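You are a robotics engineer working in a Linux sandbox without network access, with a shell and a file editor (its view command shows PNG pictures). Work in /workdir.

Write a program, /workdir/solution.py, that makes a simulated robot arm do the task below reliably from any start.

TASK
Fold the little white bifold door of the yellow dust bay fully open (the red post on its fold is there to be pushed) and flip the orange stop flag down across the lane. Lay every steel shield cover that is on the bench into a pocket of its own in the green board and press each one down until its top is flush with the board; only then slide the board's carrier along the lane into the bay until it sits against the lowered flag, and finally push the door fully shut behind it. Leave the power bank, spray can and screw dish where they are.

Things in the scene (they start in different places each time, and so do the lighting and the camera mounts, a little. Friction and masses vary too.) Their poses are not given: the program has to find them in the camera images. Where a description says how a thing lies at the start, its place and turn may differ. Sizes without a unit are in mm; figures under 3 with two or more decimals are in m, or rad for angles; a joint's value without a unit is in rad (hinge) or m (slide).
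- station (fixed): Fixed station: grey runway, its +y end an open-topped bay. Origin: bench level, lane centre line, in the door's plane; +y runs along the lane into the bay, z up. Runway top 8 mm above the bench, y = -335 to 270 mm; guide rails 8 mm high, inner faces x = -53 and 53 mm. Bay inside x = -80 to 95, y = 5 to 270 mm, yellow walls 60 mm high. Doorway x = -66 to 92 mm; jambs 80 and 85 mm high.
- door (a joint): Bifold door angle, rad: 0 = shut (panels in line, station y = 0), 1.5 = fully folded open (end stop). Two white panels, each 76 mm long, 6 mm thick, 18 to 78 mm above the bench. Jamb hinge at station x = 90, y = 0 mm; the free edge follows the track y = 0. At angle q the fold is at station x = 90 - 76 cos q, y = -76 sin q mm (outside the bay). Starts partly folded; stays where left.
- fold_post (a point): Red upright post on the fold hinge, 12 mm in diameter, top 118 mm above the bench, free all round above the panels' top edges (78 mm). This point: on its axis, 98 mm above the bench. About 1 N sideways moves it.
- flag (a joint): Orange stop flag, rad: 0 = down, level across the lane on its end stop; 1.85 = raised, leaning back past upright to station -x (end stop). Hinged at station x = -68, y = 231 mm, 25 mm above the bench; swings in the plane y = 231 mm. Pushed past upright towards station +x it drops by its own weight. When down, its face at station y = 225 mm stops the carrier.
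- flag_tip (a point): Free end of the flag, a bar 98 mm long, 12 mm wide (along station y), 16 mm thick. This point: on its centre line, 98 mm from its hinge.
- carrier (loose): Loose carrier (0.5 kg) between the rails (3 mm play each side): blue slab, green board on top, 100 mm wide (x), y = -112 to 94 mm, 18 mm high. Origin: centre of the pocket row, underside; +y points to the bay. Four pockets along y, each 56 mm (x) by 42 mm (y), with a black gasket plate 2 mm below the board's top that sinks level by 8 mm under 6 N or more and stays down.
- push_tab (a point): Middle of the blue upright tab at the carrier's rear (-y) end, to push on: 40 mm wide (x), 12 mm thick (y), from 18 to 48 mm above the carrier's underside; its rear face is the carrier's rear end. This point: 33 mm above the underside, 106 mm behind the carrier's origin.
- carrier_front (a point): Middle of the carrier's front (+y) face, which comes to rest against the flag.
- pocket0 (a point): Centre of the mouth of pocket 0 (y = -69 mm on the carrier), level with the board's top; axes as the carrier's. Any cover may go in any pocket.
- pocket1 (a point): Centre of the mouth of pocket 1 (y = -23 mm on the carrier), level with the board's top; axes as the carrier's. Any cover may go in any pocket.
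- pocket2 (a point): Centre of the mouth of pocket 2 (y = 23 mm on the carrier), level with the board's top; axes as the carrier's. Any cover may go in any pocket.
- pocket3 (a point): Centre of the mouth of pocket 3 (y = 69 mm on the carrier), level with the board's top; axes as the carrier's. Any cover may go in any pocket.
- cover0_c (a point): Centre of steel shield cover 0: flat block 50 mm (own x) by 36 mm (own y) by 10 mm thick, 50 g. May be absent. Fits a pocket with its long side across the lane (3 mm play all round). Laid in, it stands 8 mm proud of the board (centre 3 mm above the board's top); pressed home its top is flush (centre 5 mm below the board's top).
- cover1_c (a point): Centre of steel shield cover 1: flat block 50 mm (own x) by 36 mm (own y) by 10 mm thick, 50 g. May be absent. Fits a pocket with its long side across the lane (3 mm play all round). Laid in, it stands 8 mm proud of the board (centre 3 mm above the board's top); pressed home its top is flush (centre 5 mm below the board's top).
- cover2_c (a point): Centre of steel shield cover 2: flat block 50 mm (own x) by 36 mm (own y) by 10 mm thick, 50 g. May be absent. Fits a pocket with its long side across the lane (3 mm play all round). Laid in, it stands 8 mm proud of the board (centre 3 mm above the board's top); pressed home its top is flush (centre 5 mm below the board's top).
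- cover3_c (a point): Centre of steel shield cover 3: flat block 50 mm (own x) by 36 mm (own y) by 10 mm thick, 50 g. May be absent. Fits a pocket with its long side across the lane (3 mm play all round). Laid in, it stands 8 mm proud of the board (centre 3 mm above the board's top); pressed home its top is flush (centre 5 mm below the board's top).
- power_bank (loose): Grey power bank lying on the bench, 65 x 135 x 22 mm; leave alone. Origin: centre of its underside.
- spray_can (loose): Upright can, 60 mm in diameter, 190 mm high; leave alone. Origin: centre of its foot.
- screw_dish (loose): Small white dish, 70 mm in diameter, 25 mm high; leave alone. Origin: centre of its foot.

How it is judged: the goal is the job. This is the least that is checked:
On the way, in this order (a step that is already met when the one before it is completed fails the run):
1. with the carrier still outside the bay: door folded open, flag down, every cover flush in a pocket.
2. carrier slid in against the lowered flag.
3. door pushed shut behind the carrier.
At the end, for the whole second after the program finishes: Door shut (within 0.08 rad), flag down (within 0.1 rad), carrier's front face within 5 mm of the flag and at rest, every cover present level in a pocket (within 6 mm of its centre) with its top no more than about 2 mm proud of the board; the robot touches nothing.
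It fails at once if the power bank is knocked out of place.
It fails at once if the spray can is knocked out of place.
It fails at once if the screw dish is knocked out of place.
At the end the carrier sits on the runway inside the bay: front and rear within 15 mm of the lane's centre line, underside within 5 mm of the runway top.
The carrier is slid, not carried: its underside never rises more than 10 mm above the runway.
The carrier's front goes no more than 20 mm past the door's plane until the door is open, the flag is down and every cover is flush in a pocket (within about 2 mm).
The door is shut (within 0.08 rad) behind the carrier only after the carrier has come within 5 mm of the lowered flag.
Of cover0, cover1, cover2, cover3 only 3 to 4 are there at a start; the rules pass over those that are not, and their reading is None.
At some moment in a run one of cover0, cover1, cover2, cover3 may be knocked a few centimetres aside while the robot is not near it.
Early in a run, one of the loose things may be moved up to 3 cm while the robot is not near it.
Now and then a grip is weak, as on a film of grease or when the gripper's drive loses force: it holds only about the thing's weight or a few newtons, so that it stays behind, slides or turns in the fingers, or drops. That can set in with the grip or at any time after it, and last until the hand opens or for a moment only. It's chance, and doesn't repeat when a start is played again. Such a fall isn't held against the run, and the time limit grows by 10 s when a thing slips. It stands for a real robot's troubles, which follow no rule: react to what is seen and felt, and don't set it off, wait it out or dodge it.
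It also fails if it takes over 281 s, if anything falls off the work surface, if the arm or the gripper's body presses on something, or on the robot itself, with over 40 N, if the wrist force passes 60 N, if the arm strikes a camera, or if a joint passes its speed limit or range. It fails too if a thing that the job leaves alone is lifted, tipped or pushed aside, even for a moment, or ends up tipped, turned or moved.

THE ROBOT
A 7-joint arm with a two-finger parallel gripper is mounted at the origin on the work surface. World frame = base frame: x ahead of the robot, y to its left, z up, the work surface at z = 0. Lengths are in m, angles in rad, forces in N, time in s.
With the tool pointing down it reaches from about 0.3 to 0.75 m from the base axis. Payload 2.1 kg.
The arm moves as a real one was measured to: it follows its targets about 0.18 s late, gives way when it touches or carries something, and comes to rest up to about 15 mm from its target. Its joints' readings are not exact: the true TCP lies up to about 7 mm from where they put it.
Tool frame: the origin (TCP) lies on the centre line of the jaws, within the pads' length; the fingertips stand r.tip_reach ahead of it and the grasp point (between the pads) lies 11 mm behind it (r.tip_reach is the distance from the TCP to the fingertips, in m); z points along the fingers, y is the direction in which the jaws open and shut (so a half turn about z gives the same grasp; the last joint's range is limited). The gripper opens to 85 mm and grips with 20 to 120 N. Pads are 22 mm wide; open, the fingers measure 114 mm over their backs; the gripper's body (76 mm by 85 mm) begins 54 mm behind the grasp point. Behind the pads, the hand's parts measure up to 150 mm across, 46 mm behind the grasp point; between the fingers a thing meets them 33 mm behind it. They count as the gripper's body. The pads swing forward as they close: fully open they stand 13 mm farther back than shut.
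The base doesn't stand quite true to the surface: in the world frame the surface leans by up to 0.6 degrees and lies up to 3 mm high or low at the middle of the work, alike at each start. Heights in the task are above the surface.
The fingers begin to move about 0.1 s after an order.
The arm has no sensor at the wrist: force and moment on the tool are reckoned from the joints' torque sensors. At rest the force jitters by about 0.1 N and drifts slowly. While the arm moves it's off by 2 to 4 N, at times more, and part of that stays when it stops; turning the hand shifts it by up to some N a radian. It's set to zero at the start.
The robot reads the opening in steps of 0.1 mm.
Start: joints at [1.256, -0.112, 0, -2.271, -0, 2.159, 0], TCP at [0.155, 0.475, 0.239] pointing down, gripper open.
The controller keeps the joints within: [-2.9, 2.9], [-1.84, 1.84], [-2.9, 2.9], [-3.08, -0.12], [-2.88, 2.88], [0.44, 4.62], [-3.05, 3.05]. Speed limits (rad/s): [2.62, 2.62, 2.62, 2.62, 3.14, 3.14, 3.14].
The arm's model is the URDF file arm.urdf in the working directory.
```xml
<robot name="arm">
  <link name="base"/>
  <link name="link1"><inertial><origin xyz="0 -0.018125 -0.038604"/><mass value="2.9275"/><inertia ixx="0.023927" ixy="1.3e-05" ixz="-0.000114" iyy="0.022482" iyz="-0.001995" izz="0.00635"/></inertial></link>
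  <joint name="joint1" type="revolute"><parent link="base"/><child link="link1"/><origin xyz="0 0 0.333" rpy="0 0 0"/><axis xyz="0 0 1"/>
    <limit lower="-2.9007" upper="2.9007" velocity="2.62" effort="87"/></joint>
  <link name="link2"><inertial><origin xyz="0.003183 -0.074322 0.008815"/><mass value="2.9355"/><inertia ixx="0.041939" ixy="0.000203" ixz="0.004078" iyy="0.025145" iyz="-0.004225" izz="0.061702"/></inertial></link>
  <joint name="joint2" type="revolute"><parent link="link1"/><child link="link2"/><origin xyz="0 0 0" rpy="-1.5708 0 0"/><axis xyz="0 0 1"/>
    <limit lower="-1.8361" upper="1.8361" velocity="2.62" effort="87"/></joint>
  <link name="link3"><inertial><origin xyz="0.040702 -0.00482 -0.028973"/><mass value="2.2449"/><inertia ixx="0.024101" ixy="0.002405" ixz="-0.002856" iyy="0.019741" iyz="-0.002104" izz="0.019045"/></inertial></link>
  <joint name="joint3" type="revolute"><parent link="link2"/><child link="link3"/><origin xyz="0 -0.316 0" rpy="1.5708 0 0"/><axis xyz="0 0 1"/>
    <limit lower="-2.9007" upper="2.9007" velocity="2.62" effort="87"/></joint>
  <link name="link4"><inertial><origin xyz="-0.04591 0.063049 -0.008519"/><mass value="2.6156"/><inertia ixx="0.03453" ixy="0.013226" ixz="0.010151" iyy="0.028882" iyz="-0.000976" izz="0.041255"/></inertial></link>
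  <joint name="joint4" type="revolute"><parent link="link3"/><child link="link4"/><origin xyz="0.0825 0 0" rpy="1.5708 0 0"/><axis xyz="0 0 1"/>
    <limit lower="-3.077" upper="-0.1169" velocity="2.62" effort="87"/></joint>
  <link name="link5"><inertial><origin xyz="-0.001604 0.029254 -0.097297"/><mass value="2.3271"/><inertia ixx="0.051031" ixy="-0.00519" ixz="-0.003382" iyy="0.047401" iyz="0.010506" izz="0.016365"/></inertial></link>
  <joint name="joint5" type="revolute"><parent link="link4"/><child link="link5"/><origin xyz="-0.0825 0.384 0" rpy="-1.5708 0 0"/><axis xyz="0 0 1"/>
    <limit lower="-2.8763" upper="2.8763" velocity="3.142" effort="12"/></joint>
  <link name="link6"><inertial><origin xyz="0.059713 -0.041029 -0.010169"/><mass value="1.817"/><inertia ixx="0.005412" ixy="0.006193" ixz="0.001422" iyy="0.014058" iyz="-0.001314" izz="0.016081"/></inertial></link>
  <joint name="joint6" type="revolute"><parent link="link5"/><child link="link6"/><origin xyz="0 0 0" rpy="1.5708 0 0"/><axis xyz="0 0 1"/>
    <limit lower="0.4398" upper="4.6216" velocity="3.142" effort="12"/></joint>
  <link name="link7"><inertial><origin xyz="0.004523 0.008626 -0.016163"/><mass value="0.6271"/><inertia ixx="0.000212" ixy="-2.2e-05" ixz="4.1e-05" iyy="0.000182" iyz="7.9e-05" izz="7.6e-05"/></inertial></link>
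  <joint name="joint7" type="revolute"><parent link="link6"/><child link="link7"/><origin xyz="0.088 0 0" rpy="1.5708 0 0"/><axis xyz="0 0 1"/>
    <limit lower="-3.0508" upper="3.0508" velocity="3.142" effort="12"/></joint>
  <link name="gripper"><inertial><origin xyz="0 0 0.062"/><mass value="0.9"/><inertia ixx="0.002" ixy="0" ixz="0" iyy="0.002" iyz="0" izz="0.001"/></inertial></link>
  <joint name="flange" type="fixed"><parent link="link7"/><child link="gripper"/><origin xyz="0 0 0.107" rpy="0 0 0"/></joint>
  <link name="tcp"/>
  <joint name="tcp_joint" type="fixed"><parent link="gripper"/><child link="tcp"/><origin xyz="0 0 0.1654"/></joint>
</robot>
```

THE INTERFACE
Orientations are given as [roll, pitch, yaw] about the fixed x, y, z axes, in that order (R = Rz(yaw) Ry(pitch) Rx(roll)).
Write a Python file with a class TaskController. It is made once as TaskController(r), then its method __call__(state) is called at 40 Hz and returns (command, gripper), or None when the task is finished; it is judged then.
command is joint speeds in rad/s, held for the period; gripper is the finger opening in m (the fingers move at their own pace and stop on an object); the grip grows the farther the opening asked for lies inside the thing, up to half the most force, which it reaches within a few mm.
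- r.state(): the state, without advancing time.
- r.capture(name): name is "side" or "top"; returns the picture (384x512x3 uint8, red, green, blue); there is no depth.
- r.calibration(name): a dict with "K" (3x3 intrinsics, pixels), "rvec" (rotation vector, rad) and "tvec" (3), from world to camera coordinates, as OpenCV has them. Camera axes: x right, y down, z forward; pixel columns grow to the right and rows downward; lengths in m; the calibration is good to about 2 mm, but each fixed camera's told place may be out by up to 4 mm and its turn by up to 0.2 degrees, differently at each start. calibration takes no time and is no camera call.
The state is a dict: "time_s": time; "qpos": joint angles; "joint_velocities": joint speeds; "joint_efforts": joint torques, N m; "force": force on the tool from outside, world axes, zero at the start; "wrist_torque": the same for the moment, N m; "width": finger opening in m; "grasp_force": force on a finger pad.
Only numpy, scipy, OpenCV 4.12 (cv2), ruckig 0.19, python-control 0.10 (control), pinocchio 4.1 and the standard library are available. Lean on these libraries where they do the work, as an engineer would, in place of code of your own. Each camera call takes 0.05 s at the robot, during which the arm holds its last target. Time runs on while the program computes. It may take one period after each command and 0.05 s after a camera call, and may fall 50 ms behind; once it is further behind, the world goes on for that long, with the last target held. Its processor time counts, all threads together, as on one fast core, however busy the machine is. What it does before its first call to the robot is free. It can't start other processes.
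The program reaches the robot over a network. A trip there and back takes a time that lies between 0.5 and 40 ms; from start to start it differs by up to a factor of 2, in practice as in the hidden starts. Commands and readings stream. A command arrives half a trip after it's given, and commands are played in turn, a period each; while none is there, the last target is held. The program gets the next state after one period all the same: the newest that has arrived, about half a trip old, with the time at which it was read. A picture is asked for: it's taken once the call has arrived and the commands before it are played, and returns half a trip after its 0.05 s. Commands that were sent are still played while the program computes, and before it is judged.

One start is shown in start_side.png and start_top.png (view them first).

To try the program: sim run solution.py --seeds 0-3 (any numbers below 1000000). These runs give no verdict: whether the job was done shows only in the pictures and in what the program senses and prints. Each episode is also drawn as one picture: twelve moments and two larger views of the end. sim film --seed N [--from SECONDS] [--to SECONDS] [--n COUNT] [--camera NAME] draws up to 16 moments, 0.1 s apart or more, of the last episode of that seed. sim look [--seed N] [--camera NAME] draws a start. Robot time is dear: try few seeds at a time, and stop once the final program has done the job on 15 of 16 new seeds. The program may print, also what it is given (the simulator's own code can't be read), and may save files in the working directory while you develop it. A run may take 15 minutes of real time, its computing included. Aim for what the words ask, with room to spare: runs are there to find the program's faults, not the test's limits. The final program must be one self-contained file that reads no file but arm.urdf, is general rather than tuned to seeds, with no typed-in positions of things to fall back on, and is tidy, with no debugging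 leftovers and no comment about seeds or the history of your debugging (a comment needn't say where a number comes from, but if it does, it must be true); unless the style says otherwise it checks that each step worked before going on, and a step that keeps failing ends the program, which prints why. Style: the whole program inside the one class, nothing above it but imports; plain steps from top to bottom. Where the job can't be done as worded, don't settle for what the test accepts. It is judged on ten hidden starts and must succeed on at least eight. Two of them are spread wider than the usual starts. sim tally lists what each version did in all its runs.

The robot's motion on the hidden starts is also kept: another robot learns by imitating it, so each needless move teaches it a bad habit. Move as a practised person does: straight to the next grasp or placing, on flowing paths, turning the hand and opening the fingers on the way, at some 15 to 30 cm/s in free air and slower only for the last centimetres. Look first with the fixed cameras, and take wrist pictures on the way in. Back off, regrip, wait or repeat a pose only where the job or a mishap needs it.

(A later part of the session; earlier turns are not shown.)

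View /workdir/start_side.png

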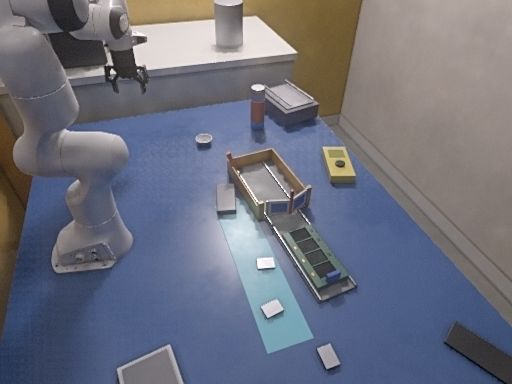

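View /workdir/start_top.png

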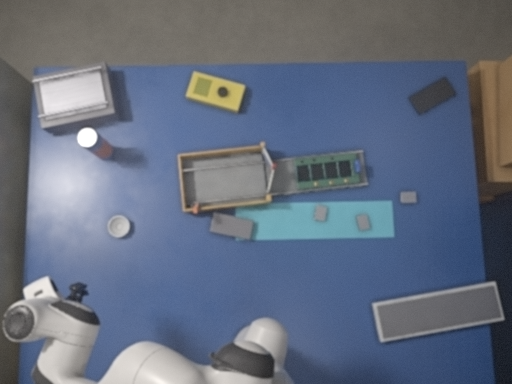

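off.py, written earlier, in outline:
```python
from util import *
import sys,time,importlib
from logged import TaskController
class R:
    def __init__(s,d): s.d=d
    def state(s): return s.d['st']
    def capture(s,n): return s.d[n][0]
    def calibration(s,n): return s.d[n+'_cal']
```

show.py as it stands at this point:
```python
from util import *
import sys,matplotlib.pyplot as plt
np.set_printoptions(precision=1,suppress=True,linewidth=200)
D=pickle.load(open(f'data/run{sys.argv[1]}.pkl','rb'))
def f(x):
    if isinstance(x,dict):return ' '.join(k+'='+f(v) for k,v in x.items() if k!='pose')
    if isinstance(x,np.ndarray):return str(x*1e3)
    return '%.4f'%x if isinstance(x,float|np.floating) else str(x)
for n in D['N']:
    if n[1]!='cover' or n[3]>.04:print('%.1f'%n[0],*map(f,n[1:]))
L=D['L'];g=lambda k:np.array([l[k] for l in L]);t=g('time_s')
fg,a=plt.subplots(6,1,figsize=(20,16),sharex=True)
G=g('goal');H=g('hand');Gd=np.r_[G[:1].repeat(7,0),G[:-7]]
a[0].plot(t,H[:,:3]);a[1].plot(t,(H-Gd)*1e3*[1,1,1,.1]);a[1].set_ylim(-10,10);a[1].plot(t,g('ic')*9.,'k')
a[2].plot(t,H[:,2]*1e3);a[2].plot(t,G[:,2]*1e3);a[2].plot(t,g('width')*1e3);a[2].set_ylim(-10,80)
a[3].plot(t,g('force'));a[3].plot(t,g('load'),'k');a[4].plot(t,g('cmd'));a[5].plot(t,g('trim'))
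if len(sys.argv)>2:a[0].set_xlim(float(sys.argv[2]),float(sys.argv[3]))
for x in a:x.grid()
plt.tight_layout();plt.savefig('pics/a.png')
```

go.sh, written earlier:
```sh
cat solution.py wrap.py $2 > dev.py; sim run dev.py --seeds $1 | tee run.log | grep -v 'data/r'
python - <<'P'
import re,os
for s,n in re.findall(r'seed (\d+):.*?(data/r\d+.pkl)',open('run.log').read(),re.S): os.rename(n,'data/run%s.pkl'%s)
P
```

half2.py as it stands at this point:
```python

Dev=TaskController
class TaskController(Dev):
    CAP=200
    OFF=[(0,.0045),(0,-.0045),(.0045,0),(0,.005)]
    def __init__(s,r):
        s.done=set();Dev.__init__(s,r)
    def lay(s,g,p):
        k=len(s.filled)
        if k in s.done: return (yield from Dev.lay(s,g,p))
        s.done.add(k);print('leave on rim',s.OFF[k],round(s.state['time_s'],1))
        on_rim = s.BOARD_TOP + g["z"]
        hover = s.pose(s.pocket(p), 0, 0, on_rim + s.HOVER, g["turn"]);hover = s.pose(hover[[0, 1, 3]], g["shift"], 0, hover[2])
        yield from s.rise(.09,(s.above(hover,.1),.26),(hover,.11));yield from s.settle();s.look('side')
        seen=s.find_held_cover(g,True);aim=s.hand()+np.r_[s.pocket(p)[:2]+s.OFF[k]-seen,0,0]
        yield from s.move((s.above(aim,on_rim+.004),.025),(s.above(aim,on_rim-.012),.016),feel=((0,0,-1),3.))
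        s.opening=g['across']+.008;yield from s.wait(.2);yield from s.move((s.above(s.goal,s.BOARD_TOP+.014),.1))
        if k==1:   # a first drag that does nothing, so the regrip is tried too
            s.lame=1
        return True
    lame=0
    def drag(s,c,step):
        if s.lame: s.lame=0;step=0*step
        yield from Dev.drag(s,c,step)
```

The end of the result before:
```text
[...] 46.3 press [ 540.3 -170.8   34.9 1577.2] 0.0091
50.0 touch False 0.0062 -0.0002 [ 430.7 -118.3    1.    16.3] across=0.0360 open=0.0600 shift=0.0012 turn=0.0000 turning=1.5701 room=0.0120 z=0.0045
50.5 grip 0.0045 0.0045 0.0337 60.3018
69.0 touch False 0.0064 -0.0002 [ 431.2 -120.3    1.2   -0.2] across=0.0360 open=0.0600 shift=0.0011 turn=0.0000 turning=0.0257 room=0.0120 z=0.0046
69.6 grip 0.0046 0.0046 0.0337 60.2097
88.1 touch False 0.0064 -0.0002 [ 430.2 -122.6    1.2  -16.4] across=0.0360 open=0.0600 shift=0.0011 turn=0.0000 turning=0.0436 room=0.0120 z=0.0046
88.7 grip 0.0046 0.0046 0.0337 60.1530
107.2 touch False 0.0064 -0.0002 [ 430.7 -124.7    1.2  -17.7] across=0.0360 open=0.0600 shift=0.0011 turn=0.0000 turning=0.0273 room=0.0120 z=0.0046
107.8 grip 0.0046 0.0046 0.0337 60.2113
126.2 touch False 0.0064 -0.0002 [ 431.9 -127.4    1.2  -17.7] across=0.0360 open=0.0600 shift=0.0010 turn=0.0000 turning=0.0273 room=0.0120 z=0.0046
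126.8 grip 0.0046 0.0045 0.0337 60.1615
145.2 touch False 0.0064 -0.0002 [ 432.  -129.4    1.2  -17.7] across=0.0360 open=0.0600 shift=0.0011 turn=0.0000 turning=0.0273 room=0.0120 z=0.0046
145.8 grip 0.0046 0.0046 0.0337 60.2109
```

```bash
cd /workdir && python3 - <<'EOF'
from off import *
D=pickle.load(open('data/run302.pkl','rb'))
for h in D['H'][:5]:print('%.1f'%h['t'],h['carrier']*1e3,h['seen']*1e3,h['hand']*1e3,h['filled'])
o=[]
for n,im,st in D['pics']:
    if 17<st['time_s']<53:
        a=im[190:370,230:440] if n=='side' else im[100:280,200:410]
        a=cv2.resize(a,None,fx=1.8,fy=1.8,interpolation=cv2.INTER_CUBIC);cv2.putText(a,'%s %.1f'%(n,st['time_s']),(3,15),0,.6,(255,255,0));o.append(a)
while len(o)%5:o.append(0*o[0])
save('b',np.vstack([np.hstack(o[i:i+5]) for i in range(0,len(o),5)]))
EOF
```

View /workdir/pics/b.png

```text
14.7 [ 535.875 -196.5      8.594] [ 537.84  -264.312] [ 536.154 -264.519   35.936 1578.718] []
32.7 [ 535.875 -196.5      8.594] [ 535.807 -242.305] [ 535.838 -220.212   34.769 1577.882] [0]
43.4 [ 535.875 -196.5      8.594] [ 535.854 -177.935] [ 535.546 -174.119   34.948 1577.976] [0, 1]
52.3 [ 535.875 -196.5      8.594] [ 535.608 -172.735] [ 538.013 -174.125   39.418    6.937] [0, 1]
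54.3 [ 535.875 -196.5      8.594] [ 533.971 -173.191] [ 536.93  -173.355   40.529    8.067] [0, 1]
```

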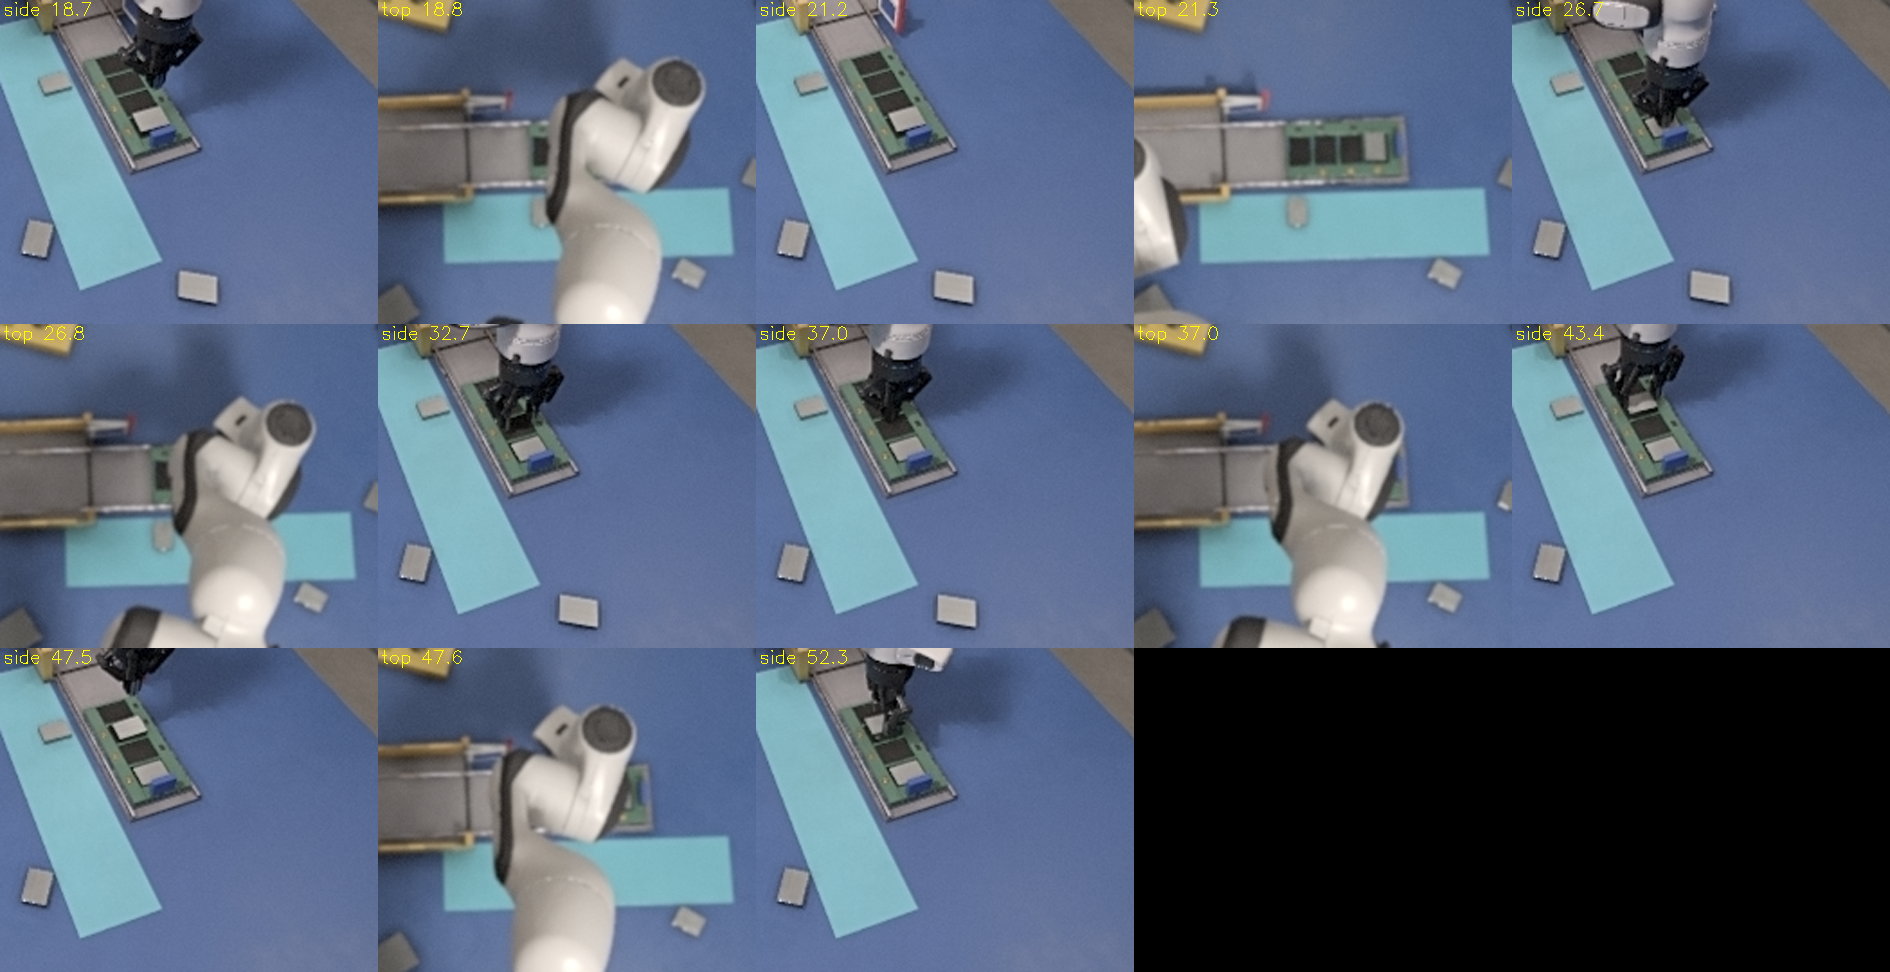

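```bash
cd /workdir && python3 - <<'EOF'
h=open('half2.py').read()
h=h.replace("yield from s.settle();s.look('side')","yield from s.settle();s.look('side')\n        if not s.holding(g): s.done.discard(k);print('real slip');return False\n        s.hard=1")
h=h.replace("OFF=[(0,.0045),(0,-.0045),(.0045,0),(0,.005)]","OFF=[(0,.0045),(0,-.0055),(.005,0),(0,-.005)]")
h+='''    hard=0
    def bear_down(s,f):
        if s.hard: s.hard=0;f=22
        yield from Dev.bear_down(s,f)
'''
open('half2.py','w').write(h)
EOF
bash go.sh 302 half2.py; python3 show.py 302 | grep -E 'press|onstation|grip|touch'
```

```text
seed 302: ran (124.55 s, 3.97 s of it while the program computed)
  peaks (forces smoothed over 0.04 s; joint_speed as a share of its limit): {'wrist_N': 38.61, 'joint_speed': 0.58}
  printed:
    leave on rim (0, 0.0045) 12.4
    leave on rim (0, -0.0055) 22.0
    The pressing fingers stop 5 mm above the board.
    The pressing fingers stop 6 mm above the board.
    A cover lies askew on the station.
    The cover stands on the pocket's rim.
    leave on rim (0.005, 0) 64.6
    The pressing fingers stop 5 mm above the board.
    The pressing fingers stop 5 mm above the board.
    A cover lies askew on the station.
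    The fingers missed the cover.
    leave on rim (0, -0.005) 98.8
    The pressing fingers stop 5 mm above the board.
    Done.
seed 302 drawn, picture: /workdir/pics/film_101_302.png
1 run
11.2 touch True -0.0002 0.0000 [ 359.9 -256.2   -9.3  825.5] across=0.0500 open=0.0740 shift=0.0005 turn=1.5708 turning=1.7222 room=0.0120 z=0.0037
12.4 grip 0.0037 0.0039 0.0473 61.6281
18.5 press [ 535.4 -261.6   25.6 1575.7] -0.0004
21.4 touch False 0.0064 -0.0002 [ 486.  -511.    -2.7 1051.6] across=0.0500 open=0.0740 shift=-0.0001 turn=1.5708 turning=1.1093 room=0.0120 z=0.0030
22.0 grip 0.0030 0.0034 0.0477 62.3474
28.2 press [ 536.3 -220.    30.9 1581.5] 0.0053
31.9 onstation [ 536.5 -222.    26.3] 0.4055 [  0.4 -25.5] 0.0178
36.7 press [ 536.8 -221.8   31.8 1597.2] 0.0062
40.4 onstation [ 537.4 -221.7   41.3] 0.3981 [  1.3 -25.2] 0.0328
43.6 touch False 0.0026 -0.0002 [ 537.2 -221.1   18.1 1612.4] across=0.0500 open=0.0740 shift=-0.0001 turn=1.5708 turning=0.0510 room=0.0120 z=0.0015
44.2 grip 0.0015 0.0261 0.0467 61.4846
51.4 touch False 0.0066 -0.0002 [ 486.9 -512.    -2.5 1035. ] across=0.0500 open=0.0740 shift=-0.0002 turn=1.5708 turning=0.6156 room=0.0120 z=0.0031
52.0 grip 0.0031 0.0035 0.0477 62.2895
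60.7 press [ 538.4 -217.8   26.  1574. ] 0.0004
64.0 touch False 0.0065 -0.0002 [ 309.6 -378.3   -2.6 -546.4] across=0.0500 open=0.0740 shift=0.0013 turn=1.5708 turning=4.4550 room=0.0120 z=0.0027
64.6 grip 0.0027 0.0030 0.0476 61.8566
70.9 press [ 542.  -174.9   31.2 1572.8] 0.0052
74.5 onstation [ 542.6 -175.5  -15. ] 0.6611 [ 4.6 23.2] -0.0186
79.2 press [ 539.9 -175.6   31.1 1556.4] 0.0050
82.8 onstation [ 539.3 -175.1 3110.2] 0.4085 [ 2.4 21.4] 3.0904
85.8 touch False 0.0024 -0.0002 [ 538.6 -174.7   18.3 1539.5] across=0.0500 open=0.0740 shift=0.0000 turn=1.5708 turning=0.0727 room=0.0120 z=0.0021
86.4 grip 0.0021 0.0262 0.0427 0.0000
90.1 onstation [ 539.5 -175.1 3120.2] 0.4168 [ 2.6 21.3] 3.1004
95.3 press [ 539.1 -174.5   25.8 1549.5] -0.0002
98.2 touch False 0.0051 -0.0002 [ 429.6 -118.2   -0.1   30.9] across=0.0360 open=0.0600 shift=0.0005 turn=0.0000 turning=1.5309 room=0.0120 z=0.0039
98.8 grip 0.0039 0.0038 0.0338 60.8540
104.2 press [ 537.3 -130.6   31.3   22.7] 0.0055
107.6 onstation [ 536.  -130.5   -8.7] 0.5276 [-0. 66.] -0.0285
112.3 press [ 535.9 -125.    26.  1563. ] 0.0002
```

```bash
cd /workdir && python3 - <<'EOF'
import pickle,numpy as np
L=pickle.load(open('data/run302.pkl','rb'))['L'];F=np.array([np.linalg.norm(l['force']) for l in L]);t=np.array([l['time_s'] for l in L])
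i=np.flatnonzero(F>20);print([(round(t[g[0]],1),round(F[g].max())) for g in np.split(i,np.flatnonzero(np.diff(i)>10)+1)])
EOF
awk 'length>120' solution.py; sim run solution.py --seeds 400-403
```

```text
[(np.float64(18.0), 90), (np.float64(28.1), 28), (np.float64(36.7), 22), (np.float64(70.8), 28), (np.float64(79.3), 21), (np.float64(95.4), 20), (np.float64(104.0), 30)]
seed 400: ran (51.49 s, 0.88 s of it while the program computed)
  peaks (forces smoothed over 0.04 s; joint_speed as a share of its limit): {'wrist_N': 17.44, 'joint_speed': 0.49}
  printed:
    Done.
seed 401: ran (51.37 s, 0.74 s of it while the program computed)
  peaks (forces smoothed over 0.04 s; joint_speed as a share of its limit): {'wrist_N': 17.59, 'joint_speed': 0.51}
  printed:
    Done.
seed 402: ran (59.72 s, 0.77 s of it while the program computed)
  peaks (forces smoothed over 0.04 s; joint_speed as a share of its limit): {'wrist_N': 18.51, 'joint_speed': 0.57}
  printed:
    Done.
seed 403: ran (60.23 s, 0.95 s of it while the program computed)
  peaks (forces smoothed over 0.04 s; joint_speed as a share of its limit): {'wrist_N': 18.0, 'joint_speed': 0.54}
  printed:
    Done.
seed 400 drawn, picture: /workdir/pics/film_105_400.png
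seed 401 drawn, picture: /workdir/pics/film_105_401.png
seed 402 drawn, picture: /workdir/pics/film_105_402.png
seed 403 drawn, picture: /workdir/pics/film_105_403.png
4 run
```

```bash
cd /workdir && cat > ends.py <<'EOF'
import sys,glob,cv2,numpy as np,os
rows=[]
for s in sys.argv[1:]:
    im=cv2.imread(max(glob.glob(f'pics/film_*_{s}.png'),key=os.path.getmtime))
    up=lambda a:cv2.resize(a,(round(a.shape[1]*400/a.shape[0]),400),interpolation=cv2.INTER_CUBIC)
    r=np.hstack([up(im[45:225,90:240]),up(im[495:675,390:540]),up(im[495:675,990:1140]),up(im[810:990,130:340]),up(im[810:990,810:1030])]);cv2.putText(r,s,(5,25),0,.8,(0,255,255),2);rows.append(r)
cv2.imwrite('pics/e.png',np.vstack(rows))
EOF
python3 ends.py 400 401 402 403
```

View /workdir/pics/e.png

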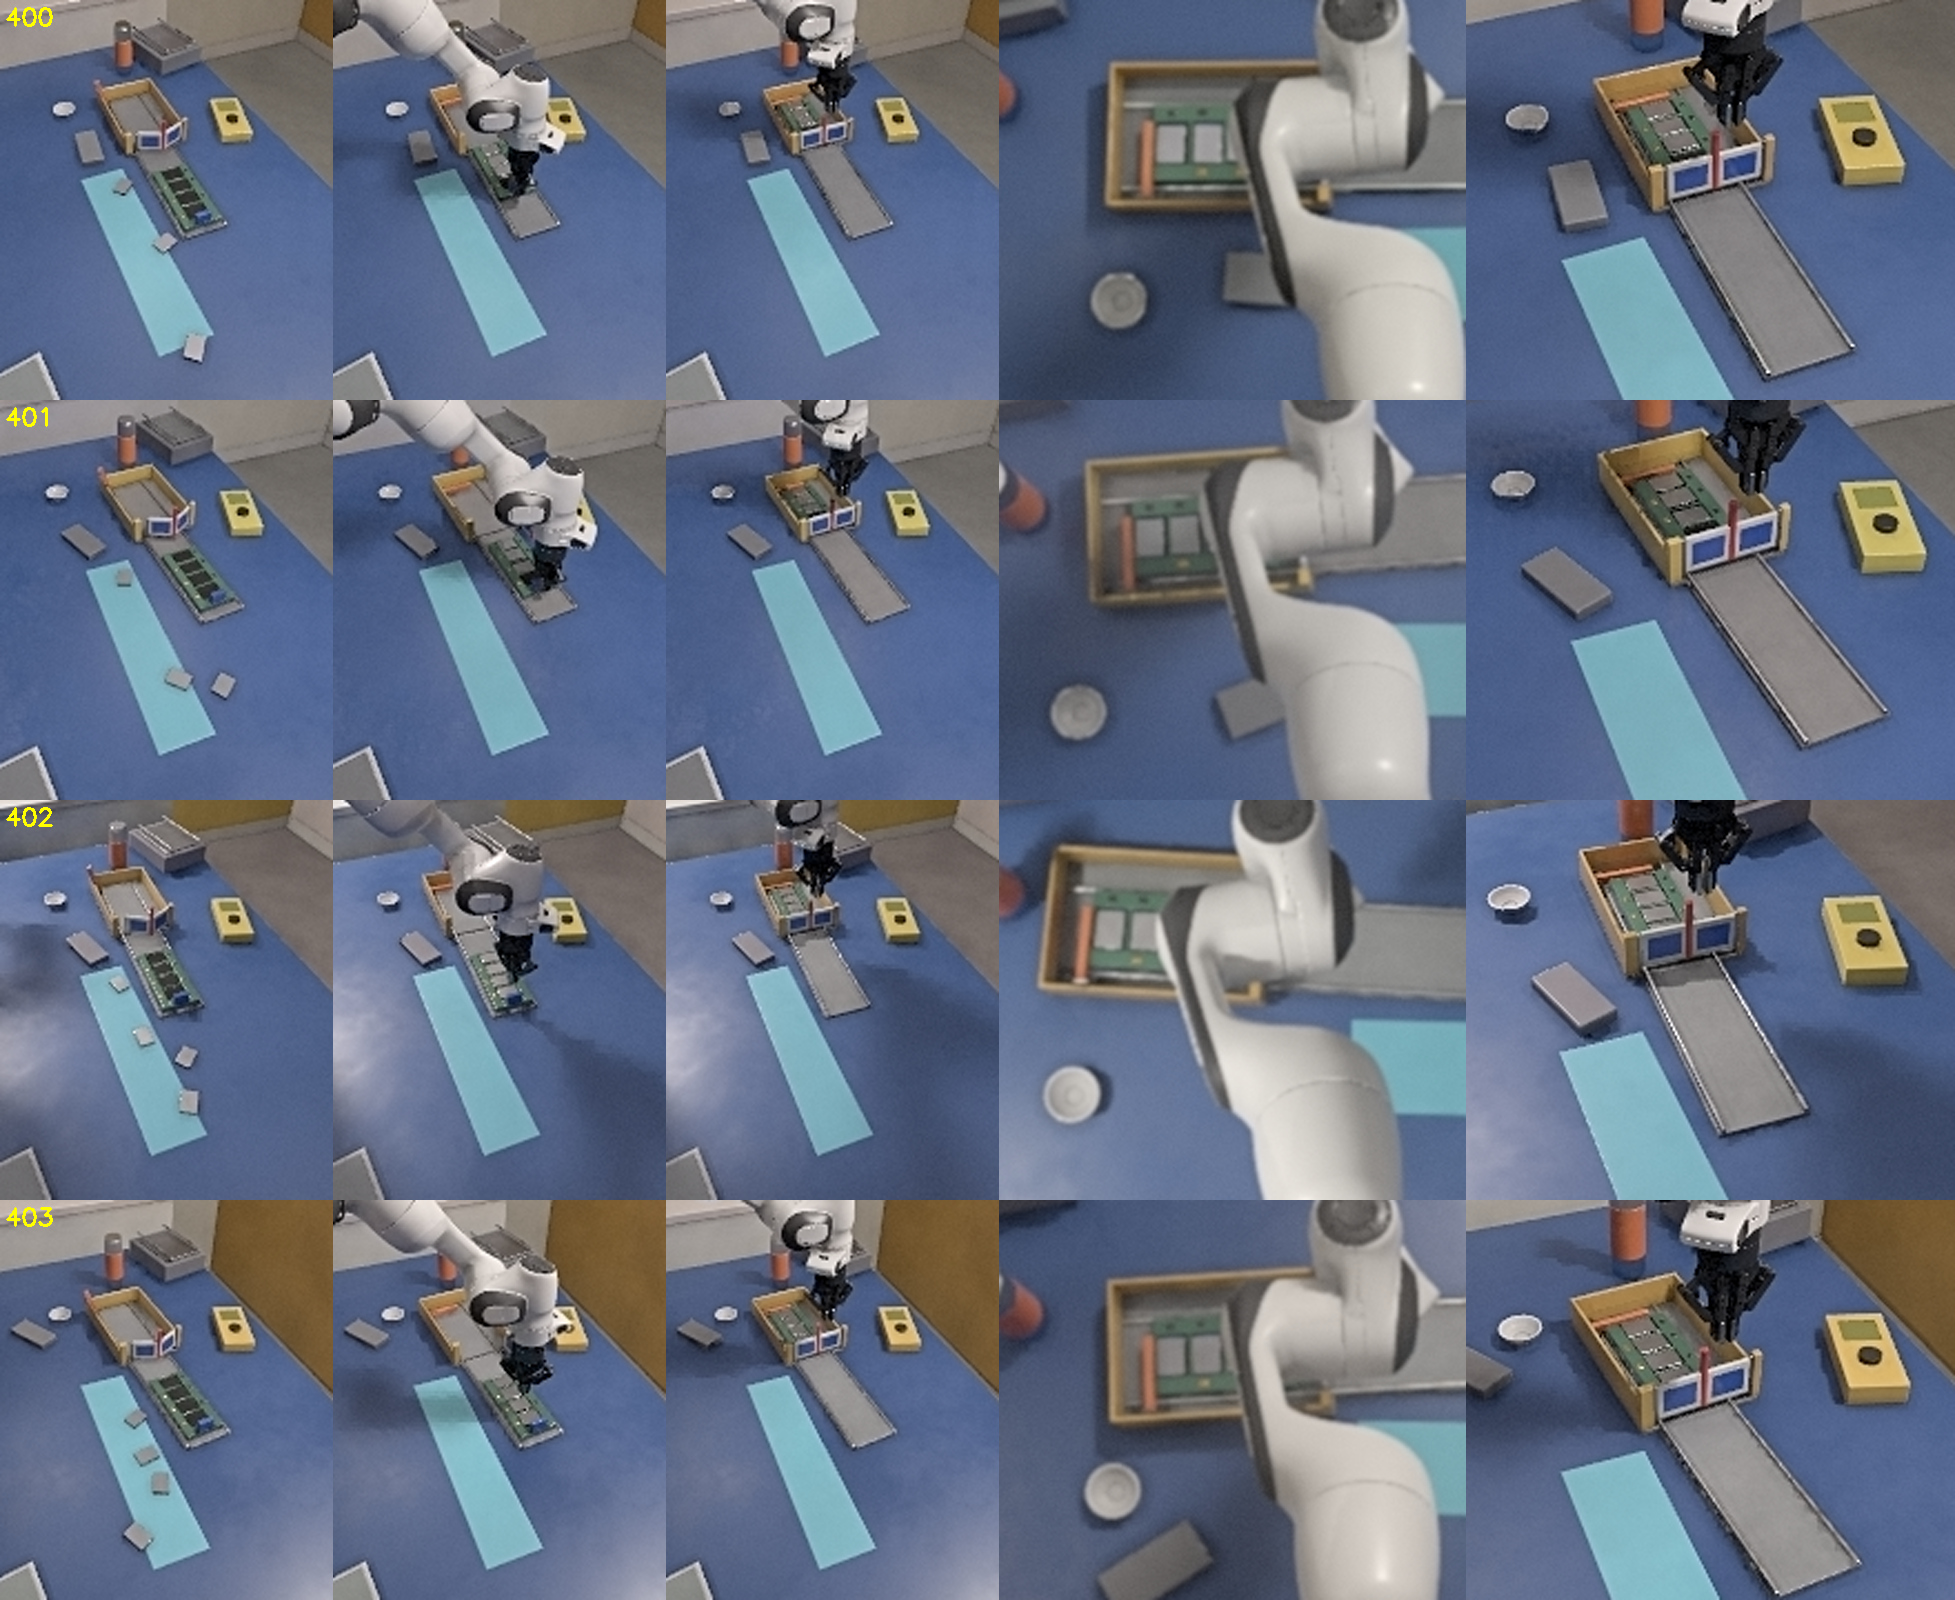

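```bash
cd /workdir && sim run solution.py --seeds 404-407 | grep -v drawn; python3 ends.py 404 405 406 407
```

View /workdir/pics/e.png

```text
seed 404: ran (51.65 s, 0.96 s of it while the program computed)
  peaks (forces smoothed over 0.04 s; joint_speed as a share of its limit): {'wrist_N': 18.58, 'joint_speed': 0.52}
  printed:
    Done.
seed 405: ran (75.08 s, 1.37 s of it while the program computed)
  peaks (forces smoothed over 0.04 s; joint_speed as a share of its limit): {'wrist_N': 17.32, 'joint_speed': 0.55}
  printed:
    The pressing fingers stop 5 mm above the board.
    The cover stands on the pocket's rim.
    The cover stands on the pocket's rim.
    Done.
seed 406: ran (49.75 s, 0.95 s of it while the program computed)
  peaks (forces smoothed over 0.04 s; joint_speed as a share of its limit): {'wrist_N': 18.47, 'joint_speed': 0.45}
  printed:
    Done.
seed 407: ran (48.73 s, 0.77 s of it while the program computed)
  peaks (forces smoothed over 0.04 s; joint_speed as a share of its limit): {'wrist_N': 17.91, 'joint_speed': 0.57}
  printed:
    Done.
4 run
```

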